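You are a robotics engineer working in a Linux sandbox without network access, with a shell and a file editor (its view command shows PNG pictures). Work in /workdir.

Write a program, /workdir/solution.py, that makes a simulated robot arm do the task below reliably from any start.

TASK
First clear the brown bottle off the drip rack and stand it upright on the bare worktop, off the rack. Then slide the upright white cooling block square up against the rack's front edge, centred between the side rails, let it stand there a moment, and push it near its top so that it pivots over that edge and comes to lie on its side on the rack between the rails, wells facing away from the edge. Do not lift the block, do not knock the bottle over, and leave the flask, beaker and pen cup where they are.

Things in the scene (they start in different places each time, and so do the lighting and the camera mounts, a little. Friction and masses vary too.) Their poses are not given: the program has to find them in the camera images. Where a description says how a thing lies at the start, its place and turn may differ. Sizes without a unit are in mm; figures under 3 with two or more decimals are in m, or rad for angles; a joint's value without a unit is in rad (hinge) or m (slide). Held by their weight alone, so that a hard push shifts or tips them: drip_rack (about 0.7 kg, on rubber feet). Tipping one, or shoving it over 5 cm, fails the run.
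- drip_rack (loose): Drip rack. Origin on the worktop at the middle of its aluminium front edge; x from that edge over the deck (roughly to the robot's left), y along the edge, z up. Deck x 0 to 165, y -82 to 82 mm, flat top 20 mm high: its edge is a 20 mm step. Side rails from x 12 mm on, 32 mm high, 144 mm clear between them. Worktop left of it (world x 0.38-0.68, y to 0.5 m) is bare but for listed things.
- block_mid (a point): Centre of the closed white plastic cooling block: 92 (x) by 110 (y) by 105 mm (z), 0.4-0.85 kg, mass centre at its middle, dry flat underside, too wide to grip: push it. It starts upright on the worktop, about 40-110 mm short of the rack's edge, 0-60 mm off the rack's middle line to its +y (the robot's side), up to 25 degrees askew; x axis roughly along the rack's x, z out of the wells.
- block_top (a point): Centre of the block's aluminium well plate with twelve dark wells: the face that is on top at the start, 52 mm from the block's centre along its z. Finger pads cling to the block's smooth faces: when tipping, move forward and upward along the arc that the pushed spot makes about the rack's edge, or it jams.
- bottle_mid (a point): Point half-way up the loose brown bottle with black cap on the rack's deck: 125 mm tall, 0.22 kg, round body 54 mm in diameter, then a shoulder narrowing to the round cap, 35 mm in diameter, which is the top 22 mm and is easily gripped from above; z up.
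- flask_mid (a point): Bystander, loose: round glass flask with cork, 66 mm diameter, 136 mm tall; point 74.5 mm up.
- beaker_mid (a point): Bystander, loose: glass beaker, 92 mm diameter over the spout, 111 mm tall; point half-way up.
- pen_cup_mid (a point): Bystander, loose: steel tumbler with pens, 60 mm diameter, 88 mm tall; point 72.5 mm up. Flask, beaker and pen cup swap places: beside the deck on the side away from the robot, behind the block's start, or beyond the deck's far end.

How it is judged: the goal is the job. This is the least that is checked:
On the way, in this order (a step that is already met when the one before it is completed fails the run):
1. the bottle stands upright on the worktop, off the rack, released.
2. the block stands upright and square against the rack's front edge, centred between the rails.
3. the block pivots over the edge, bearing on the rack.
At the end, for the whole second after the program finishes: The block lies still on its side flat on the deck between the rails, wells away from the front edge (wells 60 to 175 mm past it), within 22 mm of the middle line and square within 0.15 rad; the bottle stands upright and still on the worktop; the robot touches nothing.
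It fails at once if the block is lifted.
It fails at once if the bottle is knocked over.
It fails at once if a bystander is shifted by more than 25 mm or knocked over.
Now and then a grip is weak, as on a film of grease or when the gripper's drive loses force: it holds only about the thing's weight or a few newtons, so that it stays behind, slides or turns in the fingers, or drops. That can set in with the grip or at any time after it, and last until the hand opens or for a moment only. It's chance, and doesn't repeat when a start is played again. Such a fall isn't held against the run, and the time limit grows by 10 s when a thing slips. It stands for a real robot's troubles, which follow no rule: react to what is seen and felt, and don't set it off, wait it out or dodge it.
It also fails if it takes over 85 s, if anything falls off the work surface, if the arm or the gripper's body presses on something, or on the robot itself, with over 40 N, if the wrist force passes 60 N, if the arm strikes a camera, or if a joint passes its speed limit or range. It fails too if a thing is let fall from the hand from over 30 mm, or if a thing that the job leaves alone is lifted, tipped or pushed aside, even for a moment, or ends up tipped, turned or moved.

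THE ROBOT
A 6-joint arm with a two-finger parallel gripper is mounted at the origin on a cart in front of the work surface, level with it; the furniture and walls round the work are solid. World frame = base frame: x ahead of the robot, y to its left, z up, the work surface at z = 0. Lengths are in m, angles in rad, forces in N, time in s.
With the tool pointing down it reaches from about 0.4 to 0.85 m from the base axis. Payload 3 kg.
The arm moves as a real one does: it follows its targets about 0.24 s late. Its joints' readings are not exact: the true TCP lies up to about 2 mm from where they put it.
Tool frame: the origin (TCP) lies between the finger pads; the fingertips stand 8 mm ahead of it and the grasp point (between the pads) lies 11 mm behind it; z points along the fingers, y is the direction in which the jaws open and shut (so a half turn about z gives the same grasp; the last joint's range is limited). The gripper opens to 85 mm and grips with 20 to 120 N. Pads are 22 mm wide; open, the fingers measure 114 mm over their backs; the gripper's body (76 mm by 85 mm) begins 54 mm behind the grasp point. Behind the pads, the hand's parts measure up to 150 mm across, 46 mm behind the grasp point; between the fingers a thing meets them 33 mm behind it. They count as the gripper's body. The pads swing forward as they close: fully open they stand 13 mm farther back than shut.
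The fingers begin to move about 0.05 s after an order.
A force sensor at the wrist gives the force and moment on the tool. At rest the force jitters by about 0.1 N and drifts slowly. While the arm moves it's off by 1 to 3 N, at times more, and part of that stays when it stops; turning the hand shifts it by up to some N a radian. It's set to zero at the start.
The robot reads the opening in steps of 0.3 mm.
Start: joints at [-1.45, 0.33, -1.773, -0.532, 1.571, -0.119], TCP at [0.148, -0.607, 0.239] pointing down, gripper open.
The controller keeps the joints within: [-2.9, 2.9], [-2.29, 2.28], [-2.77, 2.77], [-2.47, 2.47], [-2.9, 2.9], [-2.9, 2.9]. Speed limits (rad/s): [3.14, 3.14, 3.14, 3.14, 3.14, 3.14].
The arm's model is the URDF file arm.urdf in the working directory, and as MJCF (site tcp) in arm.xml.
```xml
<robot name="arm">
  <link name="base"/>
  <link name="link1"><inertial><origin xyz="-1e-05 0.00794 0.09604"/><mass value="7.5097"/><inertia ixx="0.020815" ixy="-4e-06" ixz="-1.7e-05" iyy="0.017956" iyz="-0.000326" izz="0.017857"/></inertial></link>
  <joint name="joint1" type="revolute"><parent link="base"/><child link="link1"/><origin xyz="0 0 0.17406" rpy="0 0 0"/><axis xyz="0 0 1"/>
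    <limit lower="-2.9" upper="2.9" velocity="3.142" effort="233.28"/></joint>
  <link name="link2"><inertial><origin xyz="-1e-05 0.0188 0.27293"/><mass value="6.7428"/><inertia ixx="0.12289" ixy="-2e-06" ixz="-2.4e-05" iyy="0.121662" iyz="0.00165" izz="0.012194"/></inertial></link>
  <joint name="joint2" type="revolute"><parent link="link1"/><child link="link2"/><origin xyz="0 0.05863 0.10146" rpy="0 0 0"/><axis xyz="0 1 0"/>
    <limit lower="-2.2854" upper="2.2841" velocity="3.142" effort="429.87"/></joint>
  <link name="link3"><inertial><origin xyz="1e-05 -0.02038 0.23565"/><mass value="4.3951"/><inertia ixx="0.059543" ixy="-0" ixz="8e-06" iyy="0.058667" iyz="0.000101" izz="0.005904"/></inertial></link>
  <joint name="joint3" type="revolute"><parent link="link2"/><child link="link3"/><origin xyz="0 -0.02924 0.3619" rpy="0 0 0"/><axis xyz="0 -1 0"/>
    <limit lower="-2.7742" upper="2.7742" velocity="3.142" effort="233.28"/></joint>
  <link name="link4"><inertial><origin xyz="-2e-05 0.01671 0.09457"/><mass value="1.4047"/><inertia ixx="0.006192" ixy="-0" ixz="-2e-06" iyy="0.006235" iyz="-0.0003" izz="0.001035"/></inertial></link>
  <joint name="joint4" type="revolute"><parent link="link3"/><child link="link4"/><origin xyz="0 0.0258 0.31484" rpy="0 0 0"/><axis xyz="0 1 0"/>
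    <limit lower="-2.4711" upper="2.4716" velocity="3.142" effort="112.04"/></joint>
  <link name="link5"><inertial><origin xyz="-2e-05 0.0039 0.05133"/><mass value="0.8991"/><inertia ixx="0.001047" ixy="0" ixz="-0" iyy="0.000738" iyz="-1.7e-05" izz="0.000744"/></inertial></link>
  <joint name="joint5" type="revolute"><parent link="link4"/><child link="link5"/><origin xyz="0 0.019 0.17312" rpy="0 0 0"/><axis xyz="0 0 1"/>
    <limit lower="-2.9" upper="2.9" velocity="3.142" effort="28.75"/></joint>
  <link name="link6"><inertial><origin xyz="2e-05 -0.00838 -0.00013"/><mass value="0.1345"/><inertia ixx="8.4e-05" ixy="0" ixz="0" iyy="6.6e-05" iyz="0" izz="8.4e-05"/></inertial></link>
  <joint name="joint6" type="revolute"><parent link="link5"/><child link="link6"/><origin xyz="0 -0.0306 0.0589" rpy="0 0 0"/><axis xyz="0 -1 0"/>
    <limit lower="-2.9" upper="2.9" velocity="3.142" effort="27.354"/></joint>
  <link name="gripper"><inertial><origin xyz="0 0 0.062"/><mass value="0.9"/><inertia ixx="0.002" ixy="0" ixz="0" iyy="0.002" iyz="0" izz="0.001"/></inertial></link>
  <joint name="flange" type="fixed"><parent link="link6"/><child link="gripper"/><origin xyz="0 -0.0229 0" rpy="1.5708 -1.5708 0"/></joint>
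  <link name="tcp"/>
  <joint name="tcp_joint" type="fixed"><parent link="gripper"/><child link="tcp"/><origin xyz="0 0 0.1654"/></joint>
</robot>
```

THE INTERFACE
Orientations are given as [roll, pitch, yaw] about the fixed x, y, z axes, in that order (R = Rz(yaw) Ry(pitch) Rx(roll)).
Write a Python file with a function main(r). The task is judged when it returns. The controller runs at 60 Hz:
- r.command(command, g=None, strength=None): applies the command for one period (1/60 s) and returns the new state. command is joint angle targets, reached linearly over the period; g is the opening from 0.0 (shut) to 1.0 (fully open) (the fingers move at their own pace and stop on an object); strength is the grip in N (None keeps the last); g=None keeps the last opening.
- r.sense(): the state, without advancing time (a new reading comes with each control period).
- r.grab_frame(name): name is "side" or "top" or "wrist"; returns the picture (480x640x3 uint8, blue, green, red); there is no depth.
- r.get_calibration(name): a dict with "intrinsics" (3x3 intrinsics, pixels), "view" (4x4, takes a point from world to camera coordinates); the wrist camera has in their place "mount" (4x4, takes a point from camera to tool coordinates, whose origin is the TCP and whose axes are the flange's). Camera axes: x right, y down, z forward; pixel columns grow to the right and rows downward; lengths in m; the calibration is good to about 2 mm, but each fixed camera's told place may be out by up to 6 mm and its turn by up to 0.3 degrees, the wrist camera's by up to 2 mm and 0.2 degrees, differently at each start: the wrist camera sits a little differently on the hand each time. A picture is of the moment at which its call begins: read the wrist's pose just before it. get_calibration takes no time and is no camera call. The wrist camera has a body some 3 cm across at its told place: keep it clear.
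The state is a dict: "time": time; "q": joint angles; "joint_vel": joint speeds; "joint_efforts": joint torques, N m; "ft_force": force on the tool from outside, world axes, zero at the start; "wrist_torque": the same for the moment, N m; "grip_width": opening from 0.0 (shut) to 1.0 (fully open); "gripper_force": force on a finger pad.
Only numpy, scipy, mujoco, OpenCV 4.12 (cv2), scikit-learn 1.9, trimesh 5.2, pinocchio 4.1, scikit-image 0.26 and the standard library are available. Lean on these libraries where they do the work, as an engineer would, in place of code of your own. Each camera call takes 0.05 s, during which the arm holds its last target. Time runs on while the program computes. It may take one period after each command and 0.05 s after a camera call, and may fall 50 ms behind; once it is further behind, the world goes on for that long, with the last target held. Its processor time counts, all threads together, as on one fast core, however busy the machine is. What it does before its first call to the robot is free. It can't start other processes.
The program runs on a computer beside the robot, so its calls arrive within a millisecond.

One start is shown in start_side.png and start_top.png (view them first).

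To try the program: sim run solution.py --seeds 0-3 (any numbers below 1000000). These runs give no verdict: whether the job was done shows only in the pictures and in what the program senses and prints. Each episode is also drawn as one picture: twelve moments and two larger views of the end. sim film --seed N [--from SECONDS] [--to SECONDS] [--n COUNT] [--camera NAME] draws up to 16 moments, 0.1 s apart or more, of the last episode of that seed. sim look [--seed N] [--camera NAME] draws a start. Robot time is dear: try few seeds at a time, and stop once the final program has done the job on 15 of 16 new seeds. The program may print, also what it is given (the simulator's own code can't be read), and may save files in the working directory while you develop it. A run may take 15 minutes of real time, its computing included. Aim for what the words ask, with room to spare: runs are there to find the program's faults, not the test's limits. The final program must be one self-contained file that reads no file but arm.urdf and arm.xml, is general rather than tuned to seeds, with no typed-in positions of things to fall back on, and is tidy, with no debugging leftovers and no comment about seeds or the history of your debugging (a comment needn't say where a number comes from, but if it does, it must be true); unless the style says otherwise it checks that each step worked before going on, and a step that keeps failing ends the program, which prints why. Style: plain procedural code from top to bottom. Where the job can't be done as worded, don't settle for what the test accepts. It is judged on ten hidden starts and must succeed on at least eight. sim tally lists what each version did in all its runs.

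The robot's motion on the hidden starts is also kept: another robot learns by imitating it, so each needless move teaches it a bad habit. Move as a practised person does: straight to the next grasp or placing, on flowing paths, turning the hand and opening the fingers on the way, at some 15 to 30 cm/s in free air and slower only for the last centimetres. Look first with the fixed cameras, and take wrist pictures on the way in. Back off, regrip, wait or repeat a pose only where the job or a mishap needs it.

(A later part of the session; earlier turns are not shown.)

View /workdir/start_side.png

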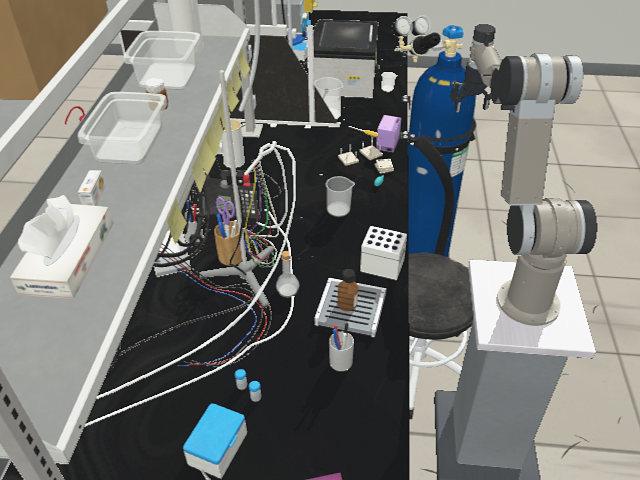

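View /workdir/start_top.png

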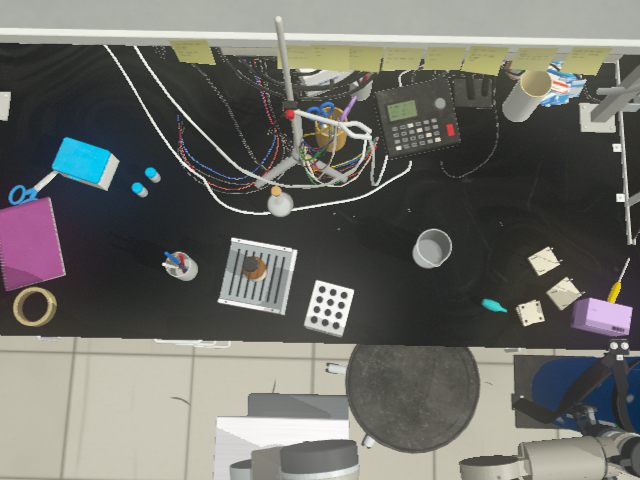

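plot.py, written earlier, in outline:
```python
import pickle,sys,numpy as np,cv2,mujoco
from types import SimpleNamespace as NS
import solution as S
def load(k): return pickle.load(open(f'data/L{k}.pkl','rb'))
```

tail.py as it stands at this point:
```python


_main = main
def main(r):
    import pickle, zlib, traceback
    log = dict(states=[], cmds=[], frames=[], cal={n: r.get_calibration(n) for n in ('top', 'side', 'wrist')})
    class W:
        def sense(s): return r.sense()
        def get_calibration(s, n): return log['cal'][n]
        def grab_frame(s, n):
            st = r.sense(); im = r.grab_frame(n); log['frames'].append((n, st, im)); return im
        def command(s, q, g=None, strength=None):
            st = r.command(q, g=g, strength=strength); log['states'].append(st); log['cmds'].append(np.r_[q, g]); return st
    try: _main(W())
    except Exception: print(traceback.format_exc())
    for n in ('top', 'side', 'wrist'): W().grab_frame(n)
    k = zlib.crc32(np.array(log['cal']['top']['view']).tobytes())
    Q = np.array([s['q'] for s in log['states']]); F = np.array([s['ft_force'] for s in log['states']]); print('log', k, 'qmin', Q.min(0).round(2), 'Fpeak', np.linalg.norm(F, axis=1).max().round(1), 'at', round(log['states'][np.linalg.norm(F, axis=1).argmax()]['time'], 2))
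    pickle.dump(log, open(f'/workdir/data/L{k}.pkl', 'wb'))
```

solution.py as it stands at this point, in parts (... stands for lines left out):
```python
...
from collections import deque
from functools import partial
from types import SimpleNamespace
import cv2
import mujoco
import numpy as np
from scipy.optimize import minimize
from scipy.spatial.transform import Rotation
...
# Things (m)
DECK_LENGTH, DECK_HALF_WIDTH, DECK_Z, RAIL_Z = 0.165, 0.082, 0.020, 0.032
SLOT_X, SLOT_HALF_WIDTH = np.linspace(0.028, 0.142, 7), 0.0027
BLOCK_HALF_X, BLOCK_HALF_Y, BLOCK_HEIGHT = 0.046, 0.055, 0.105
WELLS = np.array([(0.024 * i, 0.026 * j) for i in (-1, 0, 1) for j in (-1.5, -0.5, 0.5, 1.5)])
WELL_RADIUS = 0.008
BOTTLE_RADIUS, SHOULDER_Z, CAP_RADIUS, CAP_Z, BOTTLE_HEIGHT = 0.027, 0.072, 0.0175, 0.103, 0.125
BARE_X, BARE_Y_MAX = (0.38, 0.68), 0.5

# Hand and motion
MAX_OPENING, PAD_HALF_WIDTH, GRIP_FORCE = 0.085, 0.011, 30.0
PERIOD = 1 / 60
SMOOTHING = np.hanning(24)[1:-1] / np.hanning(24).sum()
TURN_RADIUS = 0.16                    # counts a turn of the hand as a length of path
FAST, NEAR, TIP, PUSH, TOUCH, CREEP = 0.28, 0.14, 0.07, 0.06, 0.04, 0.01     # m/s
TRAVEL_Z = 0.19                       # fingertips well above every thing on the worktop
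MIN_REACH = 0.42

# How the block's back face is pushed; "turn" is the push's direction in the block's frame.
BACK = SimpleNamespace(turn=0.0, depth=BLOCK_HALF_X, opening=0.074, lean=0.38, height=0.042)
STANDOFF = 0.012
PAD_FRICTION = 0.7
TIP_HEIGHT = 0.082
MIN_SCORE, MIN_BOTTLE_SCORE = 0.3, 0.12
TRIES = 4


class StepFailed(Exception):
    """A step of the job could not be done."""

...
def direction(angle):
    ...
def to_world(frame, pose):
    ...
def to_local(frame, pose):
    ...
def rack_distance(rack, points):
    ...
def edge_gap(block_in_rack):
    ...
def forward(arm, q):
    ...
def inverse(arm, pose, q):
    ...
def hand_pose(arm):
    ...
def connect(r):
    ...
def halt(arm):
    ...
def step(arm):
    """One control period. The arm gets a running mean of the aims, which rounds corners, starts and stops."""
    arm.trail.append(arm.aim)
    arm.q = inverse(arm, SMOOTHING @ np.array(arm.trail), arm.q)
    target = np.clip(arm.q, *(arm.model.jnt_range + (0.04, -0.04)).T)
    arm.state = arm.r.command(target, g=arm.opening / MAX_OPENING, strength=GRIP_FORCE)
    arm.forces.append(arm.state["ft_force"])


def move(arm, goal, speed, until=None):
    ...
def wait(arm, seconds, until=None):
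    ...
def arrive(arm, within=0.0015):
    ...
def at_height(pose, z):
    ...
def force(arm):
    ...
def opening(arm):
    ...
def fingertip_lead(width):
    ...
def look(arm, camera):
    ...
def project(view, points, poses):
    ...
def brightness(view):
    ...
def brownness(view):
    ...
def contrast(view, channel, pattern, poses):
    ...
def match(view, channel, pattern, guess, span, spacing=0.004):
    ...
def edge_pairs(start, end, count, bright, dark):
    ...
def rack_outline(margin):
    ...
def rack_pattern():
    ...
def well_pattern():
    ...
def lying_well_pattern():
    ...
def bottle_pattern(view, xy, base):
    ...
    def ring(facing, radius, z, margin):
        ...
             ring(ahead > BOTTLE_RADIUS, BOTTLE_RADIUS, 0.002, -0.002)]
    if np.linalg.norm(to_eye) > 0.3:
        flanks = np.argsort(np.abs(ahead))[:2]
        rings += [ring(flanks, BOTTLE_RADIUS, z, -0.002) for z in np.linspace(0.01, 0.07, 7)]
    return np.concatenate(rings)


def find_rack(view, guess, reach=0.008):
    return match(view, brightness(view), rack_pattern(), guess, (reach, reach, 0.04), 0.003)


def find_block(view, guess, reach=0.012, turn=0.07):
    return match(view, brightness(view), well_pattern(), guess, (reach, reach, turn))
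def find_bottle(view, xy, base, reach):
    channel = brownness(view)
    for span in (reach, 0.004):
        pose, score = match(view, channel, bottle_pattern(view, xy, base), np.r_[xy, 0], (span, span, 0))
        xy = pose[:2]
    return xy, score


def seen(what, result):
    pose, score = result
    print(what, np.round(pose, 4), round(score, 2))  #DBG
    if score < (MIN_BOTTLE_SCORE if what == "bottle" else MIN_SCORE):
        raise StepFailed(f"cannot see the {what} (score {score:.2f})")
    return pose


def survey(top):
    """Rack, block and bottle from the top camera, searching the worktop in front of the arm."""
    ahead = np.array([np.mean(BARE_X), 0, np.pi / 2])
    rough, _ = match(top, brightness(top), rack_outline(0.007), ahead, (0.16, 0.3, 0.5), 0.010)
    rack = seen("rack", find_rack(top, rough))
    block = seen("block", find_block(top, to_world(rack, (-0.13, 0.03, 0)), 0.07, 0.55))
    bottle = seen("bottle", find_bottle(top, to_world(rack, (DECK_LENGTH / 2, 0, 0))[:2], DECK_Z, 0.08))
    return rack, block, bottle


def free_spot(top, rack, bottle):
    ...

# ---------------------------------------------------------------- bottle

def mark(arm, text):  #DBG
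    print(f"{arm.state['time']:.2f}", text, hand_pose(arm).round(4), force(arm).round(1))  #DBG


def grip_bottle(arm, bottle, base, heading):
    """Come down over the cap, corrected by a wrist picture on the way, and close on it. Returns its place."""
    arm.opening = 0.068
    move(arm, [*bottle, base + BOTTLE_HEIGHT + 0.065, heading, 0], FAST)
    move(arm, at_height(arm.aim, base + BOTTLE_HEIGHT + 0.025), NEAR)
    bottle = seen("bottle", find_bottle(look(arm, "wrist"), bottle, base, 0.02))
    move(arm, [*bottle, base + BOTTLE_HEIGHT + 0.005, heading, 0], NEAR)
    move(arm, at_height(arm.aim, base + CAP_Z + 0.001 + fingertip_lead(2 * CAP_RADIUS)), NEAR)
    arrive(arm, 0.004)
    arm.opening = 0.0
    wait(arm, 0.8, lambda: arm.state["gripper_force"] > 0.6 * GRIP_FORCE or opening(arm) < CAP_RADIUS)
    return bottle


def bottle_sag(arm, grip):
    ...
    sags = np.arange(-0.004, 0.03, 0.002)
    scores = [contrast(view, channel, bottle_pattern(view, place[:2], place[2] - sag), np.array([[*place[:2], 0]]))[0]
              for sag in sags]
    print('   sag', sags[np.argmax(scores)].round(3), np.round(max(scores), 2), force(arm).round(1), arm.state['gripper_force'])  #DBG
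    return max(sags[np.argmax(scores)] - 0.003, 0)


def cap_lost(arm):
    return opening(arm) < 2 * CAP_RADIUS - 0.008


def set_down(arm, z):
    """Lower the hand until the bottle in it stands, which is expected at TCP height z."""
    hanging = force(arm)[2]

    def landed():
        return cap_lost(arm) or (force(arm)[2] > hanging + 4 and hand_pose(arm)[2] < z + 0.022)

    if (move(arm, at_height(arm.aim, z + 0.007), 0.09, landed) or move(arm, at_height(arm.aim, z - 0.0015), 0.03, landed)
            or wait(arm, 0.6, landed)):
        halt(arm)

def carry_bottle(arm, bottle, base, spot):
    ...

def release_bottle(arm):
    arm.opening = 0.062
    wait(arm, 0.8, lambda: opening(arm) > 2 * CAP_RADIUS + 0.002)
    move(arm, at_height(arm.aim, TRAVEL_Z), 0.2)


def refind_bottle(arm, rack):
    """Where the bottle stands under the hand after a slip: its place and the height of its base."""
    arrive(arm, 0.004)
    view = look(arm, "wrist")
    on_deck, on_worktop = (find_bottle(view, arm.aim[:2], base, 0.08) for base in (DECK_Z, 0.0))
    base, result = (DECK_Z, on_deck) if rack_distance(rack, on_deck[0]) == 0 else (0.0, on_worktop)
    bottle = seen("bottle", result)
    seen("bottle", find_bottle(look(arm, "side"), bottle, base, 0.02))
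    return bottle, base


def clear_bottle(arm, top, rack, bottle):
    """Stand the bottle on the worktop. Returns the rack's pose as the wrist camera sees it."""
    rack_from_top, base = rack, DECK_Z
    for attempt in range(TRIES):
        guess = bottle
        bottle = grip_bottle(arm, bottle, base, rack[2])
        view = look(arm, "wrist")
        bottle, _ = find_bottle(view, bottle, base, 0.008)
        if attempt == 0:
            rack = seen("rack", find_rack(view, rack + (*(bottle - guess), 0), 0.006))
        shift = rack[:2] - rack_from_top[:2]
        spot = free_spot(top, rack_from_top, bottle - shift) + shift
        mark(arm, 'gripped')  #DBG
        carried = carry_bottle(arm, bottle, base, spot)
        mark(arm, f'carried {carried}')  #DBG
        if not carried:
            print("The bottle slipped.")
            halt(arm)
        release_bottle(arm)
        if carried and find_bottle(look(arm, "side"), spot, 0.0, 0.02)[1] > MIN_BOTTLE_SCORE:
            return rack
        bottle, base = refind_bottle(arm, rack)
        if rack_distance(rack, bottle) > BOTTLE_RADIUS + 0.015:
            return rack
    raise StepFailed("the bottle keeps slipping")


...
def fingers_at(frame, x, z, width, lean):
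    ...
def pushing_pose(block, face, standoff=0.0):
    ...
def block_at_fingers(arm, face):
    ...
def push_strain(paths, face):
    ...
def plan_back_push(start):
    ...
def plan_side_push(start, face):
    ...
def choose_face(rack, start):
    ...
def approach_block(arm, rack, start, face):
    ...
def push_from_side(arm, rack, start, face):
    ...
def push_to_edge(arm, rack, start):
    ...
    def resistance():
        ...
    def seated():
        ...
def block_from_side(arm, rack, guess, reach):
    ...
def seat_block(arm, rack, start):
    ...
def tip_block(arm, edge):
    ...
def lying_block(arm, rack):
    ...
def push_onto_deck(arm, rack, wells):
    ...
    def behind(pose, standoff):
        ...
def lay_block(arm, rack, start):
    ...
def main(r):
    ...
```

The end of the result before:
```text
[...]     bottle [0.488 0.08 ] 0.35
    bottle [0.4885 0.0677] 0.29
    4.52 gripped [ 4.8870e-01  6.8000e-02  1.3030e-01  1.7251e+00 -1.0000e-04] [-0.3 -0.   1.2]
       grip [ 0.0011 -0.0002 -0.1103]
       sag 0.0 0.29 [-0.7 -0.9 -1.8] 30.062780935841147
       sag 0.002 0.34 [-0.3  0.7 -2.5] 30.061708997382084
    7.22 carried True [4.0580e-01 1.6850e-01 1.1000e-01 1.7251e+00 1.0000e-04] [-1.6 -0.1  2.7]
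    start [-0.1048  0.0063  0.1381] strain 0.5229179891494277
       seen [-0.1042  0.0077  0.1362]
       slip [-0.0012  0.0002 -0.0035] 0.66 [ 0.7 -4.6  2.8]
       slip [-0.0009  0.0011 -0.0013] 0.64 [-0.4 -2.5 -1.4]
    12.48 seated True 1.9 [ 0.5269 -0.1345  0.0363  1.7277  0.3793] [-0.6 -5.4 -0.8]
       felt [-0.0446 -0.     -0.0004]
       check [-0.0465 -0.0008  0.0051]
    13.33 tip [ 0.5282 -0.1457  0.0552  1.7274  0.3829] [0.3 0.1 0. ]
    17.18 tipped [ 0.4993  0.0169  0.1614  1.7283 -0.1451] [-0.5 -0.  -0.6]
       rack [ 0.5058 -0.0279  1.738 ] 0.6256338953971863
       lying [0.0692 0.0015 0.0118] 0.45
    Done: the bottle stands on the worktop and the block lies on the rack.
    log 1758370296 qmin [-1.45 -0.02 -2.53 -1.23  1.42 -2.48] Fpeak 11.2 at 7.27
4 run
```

```bash
cd /workdir; cat > fin.py <<'E'
from plot import *
for k,rk,side in ((84678970,[.5189,-.0552,1.28],75.3),(3895698772,[.4624,-.1451,1.417],68.3),(1758370296,[.5058,-.0279,1.738],69.2),(211781408,[.466,.0254,1.58],81.6)):
    L=load(k);v=view(L,len(L['frames'])-1);ch=S.brightness(v);p=S.rack_pattern()
    h=S.forward(arm,L['frames'][-1][1]['q'])
    rack,sc=S.match(v,ch,p[p[:,0,0]>.09],np.array(rk),(.016,.016,.04),.003)
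    w,s2=S.match(v,ch,S.lying_well_pattern(),S.to_world(rack,(.07,0,0)),(.02,.012,.06))
    print(side,S.to_local(rack,w).round(4),round(sc,2),round(s2,2))
    cv2.imwrite(f'w{k}.png',v.image)
E
python fin.py
python - <<'E'
s=open('tail.py').read()
s=s.replace("            st = r.command(q, g=g","""            p = forward(K, q)[:3, 3]; now = r.sense()['time']
            if g == 0 and 'p0' not in F: F['p0'] = p.copy()
            if 'p0' in F and g == 0:
                if MODE == 0:
                    if 't' not in F: g = 0.425
                elif 't0' not in F and np.linalg.norm((forward(K, r.sense()['q'])[:3, 3] - F['p0'])[:2]) > MODE: F['t0'] = now; print('DROP', now)
                if 't0' in F and now < F['t0'] + 0.15: g = 0.45
            elif 'p0' in F: F['t'] = 1
            st = r.command(q, g=g""")
s=s.replace("    class W:","""    m_ = mujoco.MjModel.from_xml_path('arm.xml'); K = SimpleNamespace(model=m_, data=mujoco.MjData(m_)); F = {}
    global lay_block
    lay_block = lambda *a: print('would push now')
    class W:""").replace("F = np.array([s['ft","FF = np.array([s['ft").replace("norm(F, axis","norm(FF, axis")
open('tailf.py','w').write(s)
E
for ms in "0 102" "0.02 103" "0.06 101" "0.10 100"; do set -- $ms; (cat solution.py; echo "MODE=$1"; cat tailf.py) > fault.py; sim run fault.py --seeds $2 | grep -vE "^    (rack|block|spot) "; done
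```

```text
75.3 [0.0748 0.0025 0.0243] 0.74 0.26
68.3 [0.079  0.0018 0.0151] 0.81 0.29
69.2 [0.0685 0.0007 0.0204] 0.74 0.24
81.6 [0.0625 0.0081 0.0063] 0.66 0.05
seed 102: ran (14.12 s)
  peaks (forces smoothed over 0.04 s; joint_speed as a share of its limit): {'wrist_N': 6.49, 'joint_speed': 0.26}
  printed:
    bottle [ 0.4951 -0.0137] 0.44
    bottle [ 0.4888 -0.0166] 0.39
    4.55 gripped [ 0.4888 -0.0164  0.1298  1.4144  0.    ] [ 0.3 -0.   0.4]
       grip [-0.      0.0011 -0.1098]
       sag 0.016 0.28 [-0.4  0.5  0.2] 0.09131513006352066
    6.13 carried False [ 0.4871 -0.0161  0.1417  1.4144  0.    ] [ 0.2  0.  -0.1]
    The bottle slipped.
    bottle [ 0.4894 -0.0158] 0.32
    bottle [ 0.4885 -0.0335] 0.25
    bottle [ 0.4894 -0.0159] 0.3
    8.80 gripped [ 0.4898 -0.0166  0.1304  1.4169 -0.    ] [-0.1 -0.   2.1]
       grip [-0.0004  0.001  -0.1104]
       sag 0.0 0.26 [ 0.1  0.4 -1.5] 30.060892486944795
       sag 0.0 0.28 [ 0.1  0.5 -2.9] 30.06782782729715
    11.43 carried True [5.7560e-01 7.3100e-02 1.1030e-01 1.4174e+00 3.0000e-04] [-1.  -0.1  2. ]
    would push now
    Done: the bottle stands on the worktop and the block lies on the rack.
    log 3895698772 qmin [-1.45 -0.03 -2.36 -1.06  1.57 -1.6 ] Fpeak 9.8 at 8.8
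seed 102 drawn, picture: /workdir/pics/film_23_102.png
1 run
seed 103: ran (8.42 s)
  peaks (forces smoothed over 0.04 s; joint_speed as a share of its limit): {'wrist_N': 3.34, 'joint_speed': 0.21}
  printed:
    bottle [0.488 0.08 ] 0.35
    bottle [0.4886 0.0677] 0.29
    4.52 gripped [ 4.8880e-01  6.8000e-02  1.3030e-01  1.7251e+00 -1.0000e-04] [-0.3 -0.   1.2]
       grip [ 1.100e-03 -1.000e-04 -1.103e-01]
       sag 0.0 0.29 [-0.7 -0.9 -1.8] 30.062161881651264
    DROP 5.6667
       sag -0.004 0.06 [-0.4  0.7 -0.3] 0.2768066697353788
    5.97 carried False [0.4428 0.1241 0.1557 1.7247 0.    ] [-0.5  1.1  1.2]
    The bottle slipped.
    bottle [0.3835 0.1926] 0.1
    Stopped: cannot see the bottle (score 0.10)
    log 1758370296 qmin [-1.45 -0.01 -2.43 -1.06  1.57 -1.74] Fpeak 6.7 at 4.52
seed 103 drawn, picture: /workdir/pics/film_24_103.png
1 run
seed 101: ran (8.58 s)
  peaks (forces smoothed over 0.04 s; joint_speed as a share of its limit): {'wrist_N': 4.67, 'joint_speed': 0.24}
  printed:
    bottle [0.4725 0.1117] 0.42
    bottle [0.4706 0.1106] 0.42
    4.40 gripped [4.7090e-01 1.1050e-01 1.3040e-01 1.5822e+00 1.0000e-04] [-0.3 -0.4  2.1]
       grip [ 0.0002  0.0003 -0.1104]
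       sag 0.0 0.29 [-0.1 -0.3 -2.1] 30.068500368506648
    DROP 5.7833
       sag 0.014 0.33 [ 0.4 -0.8  0. ] 0.0
    6.12 carried False [5.6480e-01 1.7800e-01 1.5940e-01 1.5866e+00 1.1000e-03] [-0.8  0.   0.5]
    The bottle slipped.
    bottle [0.5991 0.1942] 0.18
    bottle [0.5967 0.1801] 0.06
    Stopped: cannot see the bottle (score 0.06)
    log 211781408 qmin [-1.45 -0.2  -2.38 -1.07  1.57 -1.51] Fpeak 9.8 at 4.4
seed 101 drawn, picture: /workdir/pics/film_25_101.png
1 run
seed 100: ran (8.57 s)
  peaks (forces smoothed over 0.04 s; joint_speed as a share of its limit): {'wrist_N': 4.79, 'joint_speed': 0.2}
  printed:
    bottle [ 0.5154 -0.0023] 0.26
    bottle [0.5182 0.008 ] 0.3
    4.13 gripped [5.1850e-01 7.9000e-03 1.3040e-01 1.2782e+00 2.0000e-04] [-0.1  1.2  2.2]
       grip [-0.0007 -0.0025 -0.1104]
       sag 0.002 0.31 [ 0.4  0.2 -2.3] 30.078261768838956
       sag 0.0 0.32 [-0.3 -0.2 -1.7] 30.072491777519872
    DROP 5.75
    6.05 carried False [5.742e-01 1.382e-01 1.526e-01 1.278e+00 1.000e-04] [0.5 0.6 1.7]
    The bottle slipped.
    bottle [0.6569 0.1719] 0.15
    bottle [0.6687 0.191 ] 0.18
    would push now
    Done: the bottle stands on the worktop and the block lies on the rack.
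    log 84678970 qmin [-1.45 -0.1  -2.27 -1.03  1.57 -1.42] Fpeak 10.2 at 4.13
seed 100 drawn, picture: /workdir/pics/film_26_100.png
1 run
```

```bash
cd /workdir; python - <<'E'
from plot import *
rows=[]
for k in (1758370296,211781408,84678970):
    L=load(k);f=L['frames']
    rows.append(np.hstack([f[-1][2],cv2.resize(f[-2][2][240:420,180:420],(640,480)),cv2.resize(f[-3][2][170:350,80:320],(640,480))]))
cv2.imwrite('m.png',np.vstack(rows))
E
```

View /workdir/m.png

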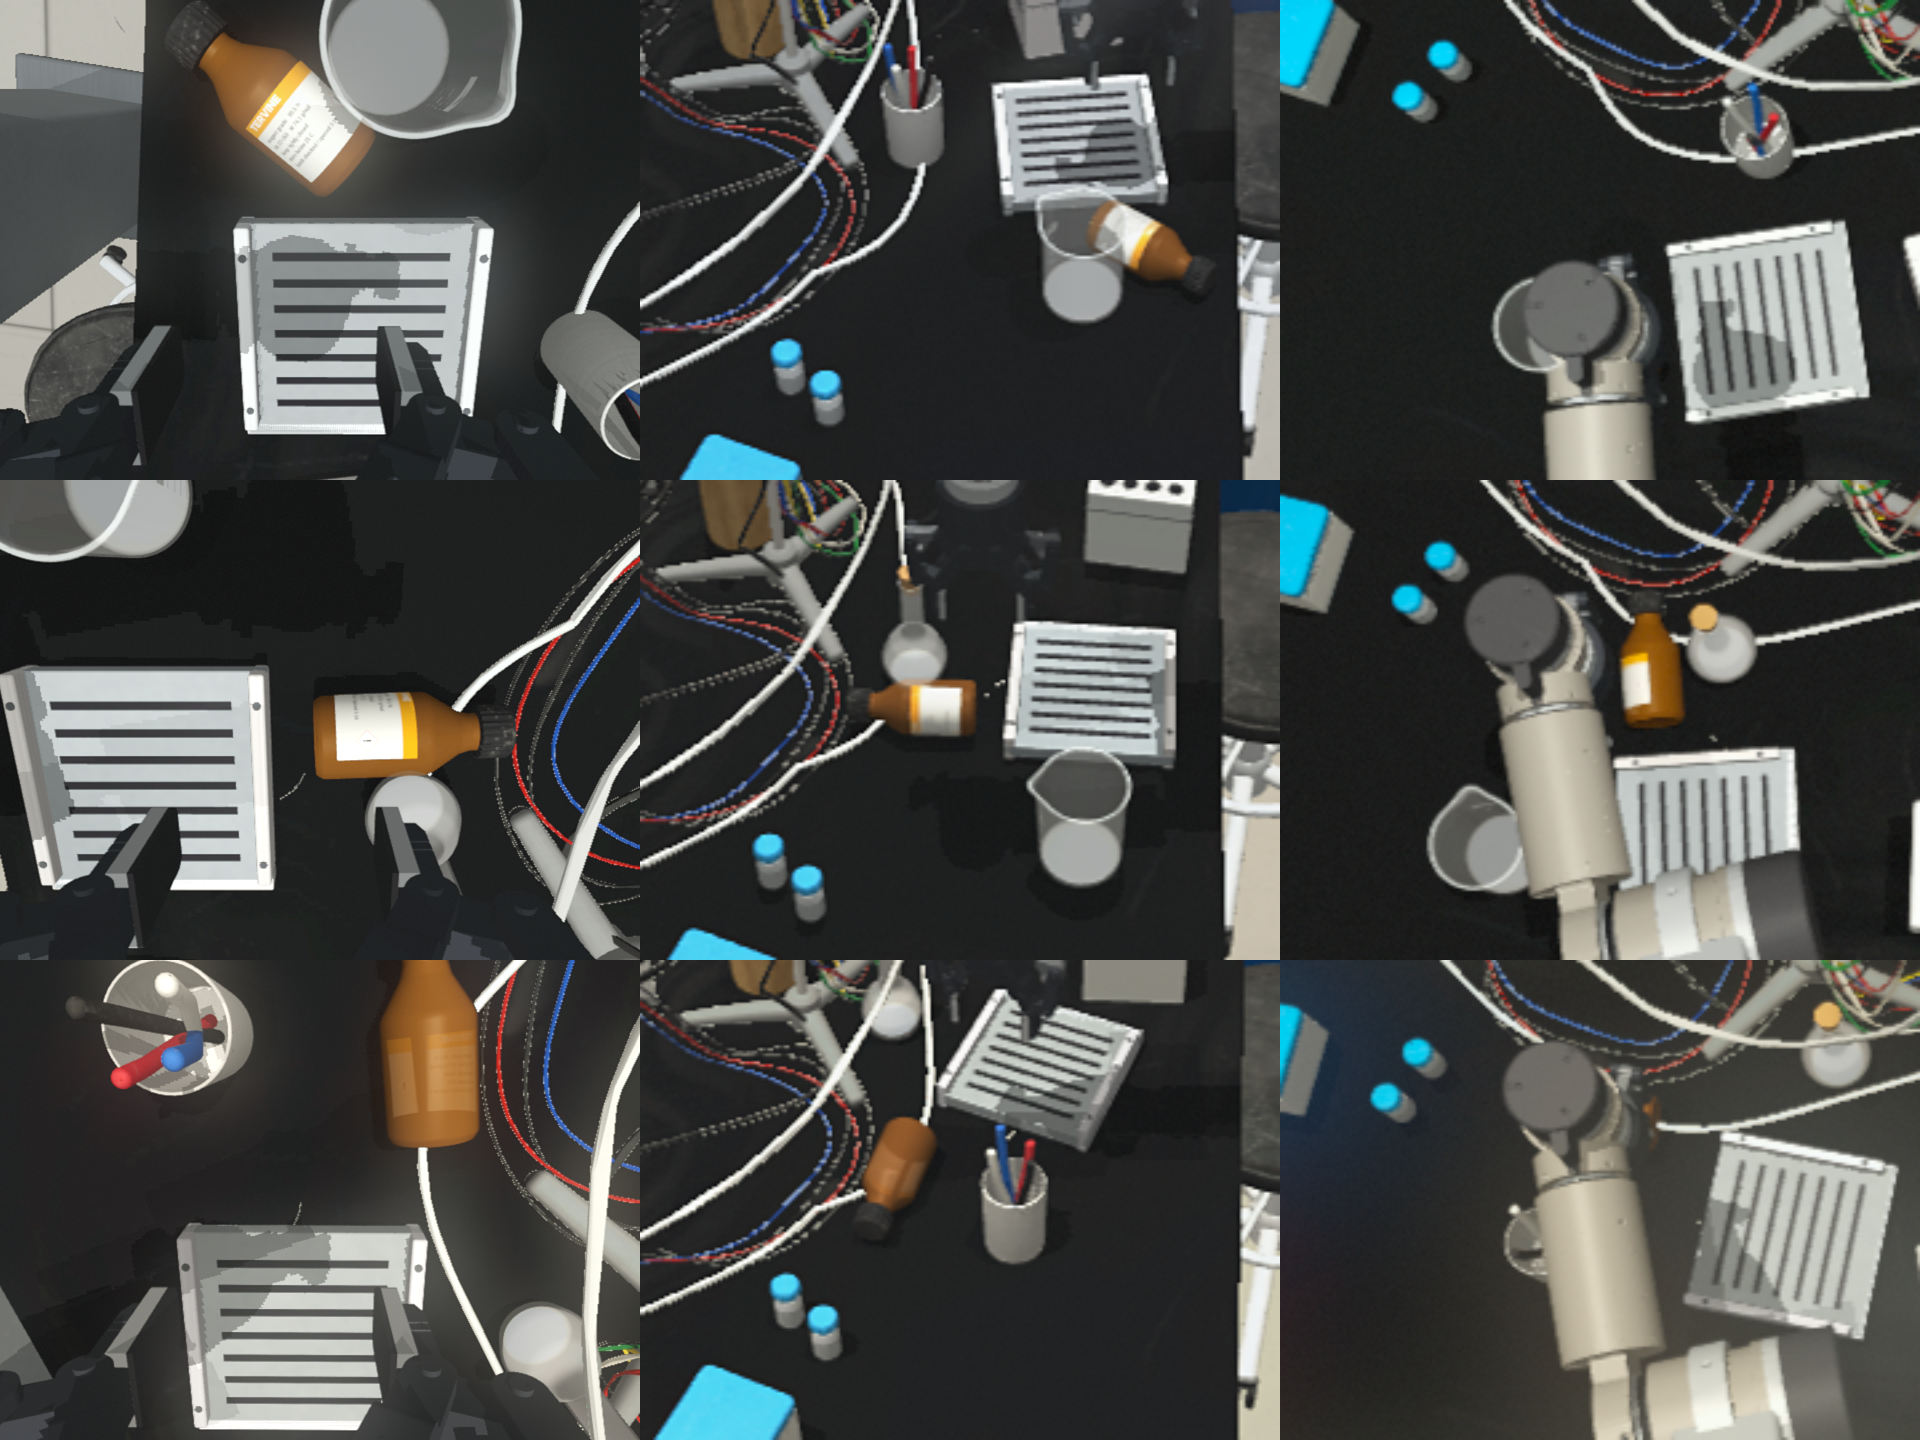

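```bash
cd /workdir; python - <<'E'
s=open('solution.py').read()
s=s.replace('''def find_rack(''','''def fallen_bottle_pattern(base, margin):
    """The borders of the brown of a bottle lying at height base, seen from above; x runs from its middle to the cap."""
    along = np.linspace(0.004, CAP_Z - 0.003, 20)
    radii = np.interp(along, (SHOULDER_Z, NECK_Z), (BOTTLE_RADIUS, NECK_RADIUS))
    z = base + BOTTLE_RADIUS
    flanks = [[(x, s * (r - margin), z), (x, s * (r + margin), z)] for x, r in zip(along, radii) for s in (-1, 1)]
    offset = np.array([margin, 0, 0])
    ends = [edge_pairs((0, -0.02, z), (0, 0.02, z), 8, offset, -offset),
            edge_pairs((CAP_Z, -0.007, z), (CAP_Z, 0.007, z), 4, -offset, offset)]
    return np.concatenate([flanks] + ends) - (BOTTLE_HEIGHT / 2, 0, 0)


def find_rack(''')
s=s.replace("BARE_X, BARE","NECK_RADIUS, NECK_Z = 0.012, 0.094\nBARE_X, BARE",1)
open('solution.py','w').write(s)
E
cat > bt.py <<'E'
from plot import *
import glob,time
np.set_printoptions(suppress=True,precision=3)
for f in sorted(glob.glob('data/L*.pkl')):
    L=load(f[6:-4]);n=len(L['frames']);arm.aim=np.zeros(5)
    i=[j for j,fr in enumerate(L['frames']) if fr[0]=='side'][0]
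    v=view(L,i);h=S.forward(arm,L['frames'][i][1]['q'])[:2,3]
    a=S.find_bottle(v,h,0,.02);b=S.find_bottle(v,h,0,.08)
    out=[f[6:-4],'side',round(a[1],2),round(b[1],2)]
    for j in (1,n-1):
        v=view(L,j);h=S.forward(arm,L['frames'][j][1]['q'])[:2,3]+(0,.05);t=time.time()
        p,sc=S.match(v,S.brownness(v),S.fallen_bottle_pattern(0,.005),np.r_[h,0],(.12,.12,np.pi),.008)
        p,sc=S.match(v,S.brownness(v),S.fallen_bottle_pattern(0,.003),p,(.008,.008,.14))
        out+=['| wrist lying',p,round(sc,2),'standing',round(S.find_bottle(v,h,.02 if j==1 else 0,.1)[1],2),round(time.time()-t,2)]
    print(*out)
E
python bt.py
```

```text
1056944127 side 0.28 0.28 | wrist lying [0.453 0.104 2.94 ] 0.2 standing 0.33 0.04 | wrist lying [ 0.493  0.263 -1.434] 0.0 standing 0.1 0.04
1246352753 side 0.35 0.35 | wrist lying [0.516 0.001 2.249] 0.19 standing 0.48 0.04 | wrist lying [ 0.462  0.127 -1.701] 0.0 standing 0.06 0.04
1758370296 side 0.02 0.13 | wrist lying [ 0.499  0.03  -1.235] 0.18 standing 0.29 0.05 | wrist lying [0.415 0.195 2.583] 0.48 standing 0.11 0.04
211781408 side 0.13 0.13 | wrist lying [ 0.475  0.108 -3.318] 0.2 standing 0.42 0.04 | wrist lying [0.64  0.155 0.065] 0.65 standing 0.11 0.04
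2532197832 side 0.28 0.28 | wrist lying [0.502 0.037 3.1  ] 0.23 standing 0.36 0.04 | wrist lying [ 0.547  0.141 -1.744] 0.0 standing 0.0 0.03
3246397587 side 0.36 0.36 | wrist lying [0.555 0.103 2.788] 0.22 standing 0.43 0.04 | wrist lying [ 0.48  -0.037 -0.262] 0.02 standing 0.01 0.04
3895698772 side 0.25 0.25 | wrist lying [ 0.49  -0.055 -1.445] 0.24 standing 0.39 0.04 | wrist lying [ 0.562  0.033 -1.889] 0.29 standing 0.32 0.04
4067070008 side 0.31 0.31 | wrist lying [0.475 0.03  3.012] 0.19 standing 0.35 0.04 | wrist lying [ 0.523  0.192 -1.427] 0.0 standing 0.0 0.04
4068406958 side 0.44 0.44 | wrist lying [ 0.54   0.1   -2.663] 0.2 standing 0.33 0.05 | wrist lying [0.663 0.178 2.551] 0.13 standing 0.07 0.05
67251840 side 0.3 0.3 | wrist lying [ 0.483  0.033 -1.33 ] 0.24 standing 0.39 0.04 | wrist lying [ 0.554  0.223 -1.858] 0.0 standing 0.0 0.04
84678970 side 0.06 0.18 | wrist lying [0.484 0.019 2.769] 0.24 standing 0.3 0.04 | wrist lying [0.673 0.198 1.403] 0.67 standing 0.11 0.04
```

```bash
cd /workdir; python - <<'E'
s=open('solution.py').read()
def rep(a,b,n=1):
    global s
    assert s.count(a)==n,a
    s=s.replace(a,b)
rep("MIN_SCORE, MIN_BOTTLE_SCORE = 0.3, 0.12","MIN_SCORE, STANDING_SCORE = 0.3, 0.2")
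rep("def seen(what, result):","def seen(what, result, min_score=MIN_SCORE):")
rep("""score < (MIN_BOTTLE_SCORE if what == "bottle" else MIN_SCORE)""","score < min_score")
rep("""    bottle = seen("bottle", find_bottle(top, to_world(rack, (DECK_LENGTH / 2, 0, 0))[:2], DECK_Z, 0.08))""",
"""    deck_middle = to_world(rack, (DECK_LENGTH / 2, 0, 0))[:2]
    bottle = seen("bottle", find_bottle(top, deck_middle, DECK_Z, 0.08), STANDING_SCORE / 2)""")
rep("""bottle, base, 0.02))
    move(arm, [*bottle""","""bottle, base, 0.024), STANDING_SCORE / 2)
    move(arm, [*bottle""")
rep("""def seen(""","""def find_fallen_bottle(view, xy, base, reach):
    channel = brownness(view)
    rough, _ = match(view, channel, fallen_bottle_pattern(base, 0.005), np.r_[xy, 0], (reach, reach, np.pi), 0.008)
    return match(view, channel, fallen_bottle_pattern(base, 0.003), rough, (0.008, 0.008, 0.14))


def seen(""")
rep("strength=GRIP_FORCE","strength=arm.strength")
rep("""                          forces=""","""                          strength=GRIP_FORCE, forces=""")
rep("""    arm.opening = 0.0
    wait(arm, 0.8, lambda: arm.state["gripper_force"] > 0.6 * GRIP_FORCE or opening(arm) < CAP_RADIUS)
""","""    close_on_cap(arm, GRIP_FORCE)
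""")
rep('''def cap_lost(arm):
    return opening(arm) < 2 * CAP_RADIUS - 0.008


''','')
rep('''def grip_bottle(''','''def cap_lost(arm):
    return opening(arm) < 2 * CAP_RADIUS - 0.008


def close_on_cap(arm, strength):
    arm.opening, arm.strength = 0.0, strength
    wait(arm, 0.8, lambda: arm.state["gripper_force"] > 0.6 * strength or cap_lost(arm))


def grip_bottle(''')
rep(s[s.index("def refind_bottle"):s.index("def clear_bottle")],'''def can_reach(arm, pose):
    """Whether the joints stay inside their ranges on the straight way to a hand pose."""
    q = arm.q
    for between in np.linspace(arm.aim, pose, 30):
        q = inverse(arm, between, q)
        if np.any(np.abs(q) > arm.model.jnt_range[:, 1] - 0.06):
            return False
    return True


def stand_bottle_up(arm, rack, fallen, base):
    """Take the fallen bottle by its cap, turn the hand a quarter turn and stand the bottle on the deck."""
    cap_middle, lean = (CAP_Z + BOTTLE_HEIGHT) / 2, -0.45
    cap = to_world(fallen, (cap_middle - BOTTLE_HEIGHT / 2, 0, 0))[:2]
    bearing = np.arctan2(cap[1], cap[0])
    heading = bearing + (fallen[2] - bearing + np.pi) % (2 * np.pi) - np.pi
    grip = np.array([*cap, base + BOTTLE_RADIUS - 0.003, heading, lean])
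    if not can_reach(arm, grip):
        raise StepFailed("the fallen bottle lies out of reach")
    arm.opening = 0.055
    move(arm, at_height(grip, TRAVEL_Z), FAST)
    arrive(arm, 0.01)
    free = force(arm)

    def obstructed():
        return np.linalg.norm(force(arm) - free) > 10

    if move(arm, at_height(grip, grip[2] + 0.03), NEAR, obstructed) or move(arm, grip, PUSH, obstructed):
        raise StepFailed("something is in the way of the fallen bottle")
    arrive(arm, 0.003)
    close_on_cap(arm, 80.0)
    mark(arm, f'regripped {opening(arm):.4f}')  #DBG

    lost = partial(cap_lost, arm)
    over_deck = np.array([*to_world(rack, (0.1, 0, 0))[:2], TRAVEL_Z, rack[2], lean])
    upright = over_deck + (0, 0, -0.02, 0, np.pi / 2)
    if any(move(arm, pose, 0.18, lost) for pose in (at_height(grip, TRAVEL_Z + 0.01), over_deck, upright)):
        halt(arm)
    else:
        arrive(arm, 0.005)
        set_down(arm, DECK_Z + cap_middle - 0.006)
    mark(arm, f'stood {opening(arm):.4f}')  #DBG
    release_bottle(arm)


def recover_bottle(arm, rack):
    """Find the bottle after a slip and stand it up if it fell. Returns its place and the height of its base."""
    def locate(find, view):
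        under_camera = view.eye[:2]
        on_deck = find(view, under_camera, DECK_Z, 0.17)
        if rack_distance(rack, on_deck[0][:2]) == 0:
            return *on_deck, DECK_Z
        return *find(view, under_camera, 0.0, 0.17), 0.0

    last = None
    for _ in range(4 * TRIES):
        move(arm, [*arm.aim[:2], 0.29, rack[2], 0], FAST)
        arrive(arm, 0.004)
        view = look(arm, "wrist")
        bottle, score, base = locate(find_bottle, view)
        print('   standing', bottle.round(4), round(score, 2), base)  #DBG
        if score > STANDING_SCORE:
            return bottle, base
        fallen, score, base = locate(find_fallen_bottle, view)
        seen("bottle", (fallen, score))
        if last is not None and np.linalg.norm(fallen[:2] - last[:2]) < 0.002:
            print("The bottle fell over.")
            stand_bottle_up(arm, rack, fallen, base)
            last = None
        else:
            last = fallen
            wait(arm, 0.4)        # it may still be rolling
    raise StepFailed("cannot get the bottle to stand")


''')
rep("> MIN_BOTTLE_SCORE:","> STANDING_SCORE:")
rep("refind_bottle(arm, rack)","recover_bottle(arm, rack)")
open('solution.py','w').write(s)
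E
for ms in "0.02 103" "0.06 101" "0.10 100"; do set -- $ms; (cat solution.py; echo "MODE=$1"; cat tailf.py) > fault.py; sim run fault.py --seeds $2 | grep -vE "^    (rack|block|spot) "; done
```

```text
seed 103: ran (31.29 s, 0.16 s of it while the program computed)
  peaks (forces smoothed over 0.04 s; joint_speed as a share of its limit): {'wrist_N': 26.65, 'joint_speed': 0.75}
  printed:
    bottle [0.488 0.08 ] 0.35
    bottle [0.4886 0.0677] 0.29
    4.52 gripped [ 4.8880e-01  6.8000e-02  1.3030e-01  1.7251e+00 -1.0000e-04] [-0.3 -0.   1.2]
       grip [ 1.100e-03 -1.000e-04 -1.103e-01]
       sag 0.0 0.29 [-0.7 -0.9 -1.8] 30.062161881651264
    DROP 5.6667
       sag -0.004 0.06 [-0.4  0.7 -0.3] 0.2768066697353788
    5.97 carried False [0.4428 0.1241 0.1557 1.7247 0.    ] [-0.5  1.1  1.2]
    The bottle slipped.
       standing [0.4429 0.1863] 0.13 0.0
    bottle [0.4158 0.1955 2.588 ] 0.52
       standing [0.4428 0.1859] 0.13 0.0
    bottle [0.4158 0.1956 2.5893] 0.52
    The bottle fell over.
    11.17 regripped 0.0325 [ 0.3717  0.2225  0.0245  2.5896 -0.4495] [-0.8 -0.1  0.3]
    11.68 stood 0.0255 [ 0.3748  0.2244  0.0492  2.5896 -0.4536] [-0.5  0.6 -1.1]
       standing [0.4063 0.214 ] 0.08 0.0
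    bottle [0.4197 0.1946 2.5218] 0.44
       standing [0.4073 0.214 ] 0.08 0.0
    bottle [0.4198 0.1945 2.5259] 0.45
    The bottle fell over.
    17.56 regripped 0.0325 [ 0.3775  0.2242  0.0245  2.5255 -0.4495] [-0.7  0.2  0.3]
    22.21 stood 0.0317 [0.4954 0.0629 0.1301 1.726  1.1209] [-2.7 -1.3  6.1]
       standing [0.4958 0.0585] 0.29 0.02
    bottle [0.4961 0.0583] 0.3
    25.79 gripped [ 4.9630e-01  5.8600e-02  1.3030e-01  1.7272e+00 -3.0000e-04] [-0.2  0.6  1.8]
       grip [ 0.0007 -0.0009 -0.1103]
       sag 0.0 0.29 [ 0.2  0.5 -2.1] 30.074848912991
       sag 0.0 0.31 [ 0.  -0.3 -1.7] 30.065603950242803
    28.57 carried True [ 4.0580e-01  1.6840e-01  1.0990e-01  1.7276e+00 -1.0000e-04] [-1.5 -0.   3.6]
    would push now
    Done: the bottle stands on the worktop and the block lies on the rack.
    log 1758370296 qmin [-1.45 -0.26 -2.66 -2.29  1.12 -2.51] Fpeak 34.9 at 22.26
seed 103 drawn, picture: /workdir/pics/film_27_103.png
1 run
seed 101: ran (9.5 s)
  peaks (forces smoothed over 0.04 s; joint_speed as a share of its limit): {'wrist_N': 4.67, 'joint_speed': 0.26}
  printed:
    bottle [0.4725 0.1117] 0.42
    bottle [0.4706 0.1106] 0.42
    4.40 gripped [4.7090e-01 1.1050e-01 1.3040e-01 1.5822e+00 1.0000e-04] [-0.3 -0.4  2.1]
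       grip [ 0.0002  0.0003 -0.1104]
       sag 0.0 0.29 [-0.1 -0.3 -2.1] 30.068500368506648
    DROP 5.7833
       sag 0.014 0.33 [ 0.4 -0.8  0. ] 0.0
    6.12 carried False [5.6480e-01 1.7800e-01 1.5940e-01 1.5866e+00 1.1000e-03] [-0.8  0.   0.5]
    The bottle slipped.
       standing [0.6536 0.1517] 0.15 0.0
    bottle [0.6394 0.1594 0.062 ] 0.71
       standing [0.6018 0.1862] 0.24 0.0
    would push now
    Done: the bottle stands on the worktop and the block lies on the rack.
    log 211781408 qmin [-1.45 -0.2  -2.38 -1.07  1.57 -1.51] Fpeak 9.8 at 4.4
seed 101 drawn, picture: /workdir/pics/film_28_101.png
1 run
seed 100: ran (26.3 s, 0.17 s of it while the program computed)
  peaks (forces smoothed over 0.04 s; joint_speed as a share of its limit): {'wrist_N': 18.12, 'joint_speed': 0.53}
  printed:
    bottle [ 0.5154 -0.0023] 0.26
    bottle [0.5182 0.008 ] 0.3
    4.13 gripped [5.1850e-01 7.9000e-03 1.3040e-01 1.2782e+00 2.0000e-04] [-0.1  1.2  2.2]
       grip [-0.0007 -0.0025 -0.1104]
       sag 0.002 0.31 [ 0.4  0.2 -2.3] 30.078261768838956
       sag 0.0 0.32 [-0.3 -0.2 -1.7] 30.072491777519872
    DROP 5.75
    6.05 carried False [5.742e-01 1.382e-01 1.526e-01 1.278e+00 1.000e-04] [0.5 0.6 1.7]
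    The bottle slipped.
       standing [0.6876 0.1951] 0.11 0.0
    bottle [0.6877 0.1965 1.4019] 0.62
       standing [0.6889 0.1945] 0.07 0.0
    bottle [0.6993 0.1946 1.4251] 0.74
       standing [0.6894 0.1946] 0.08 0.0
    bottle [0.6997 0.1946 1.4242] 0.74
    The bottle fell over.
    12.02 regripped 0.0325 [ 0.7073  0.2456  0.0246  1.4242 -0.4499] [-0.4  1.2  0.6]
    17.32 stood 0.0317 [0.5472 0.0385 0.1333 1.2733 1.1231] [-0.9  1.   2.9]
       standing [0.544  0.0356] 0.31 0.02
    bottle [0.5434 0.0365] 0.3
    21.00 gripped [5.4360e-01 3.8200e-02 1.3040e-01 1.2758e+00 4.0000e-04] [0.1 0.9 1.5]
       grip [-0.0007 -0.0024 -0.1104]
       sag 0.002 0.27 [-0.2  1.  -1.4] 30.074693994247355
       sag 0.002 0.26 [ 0.3 -0.7 -2.2] 30.068952573928982
    23.62 carried True [ 5.8000e-01  1.5080e-01  1.1030e-01  1.2741e+00 -2.0000e-04] [-0.5  0.3  1.9]
    would push now
    Done: the bottle stands on the worktop and the block lies on the rack.
    log 84678970 qmin [-1.45 -0.1  -2.28 -1.03  1.16 -1.9 ] Fpeak 25.3 at 17.37
seed 100 drawn, picture: /workdir/pics/film_29_100.png
1 run
```

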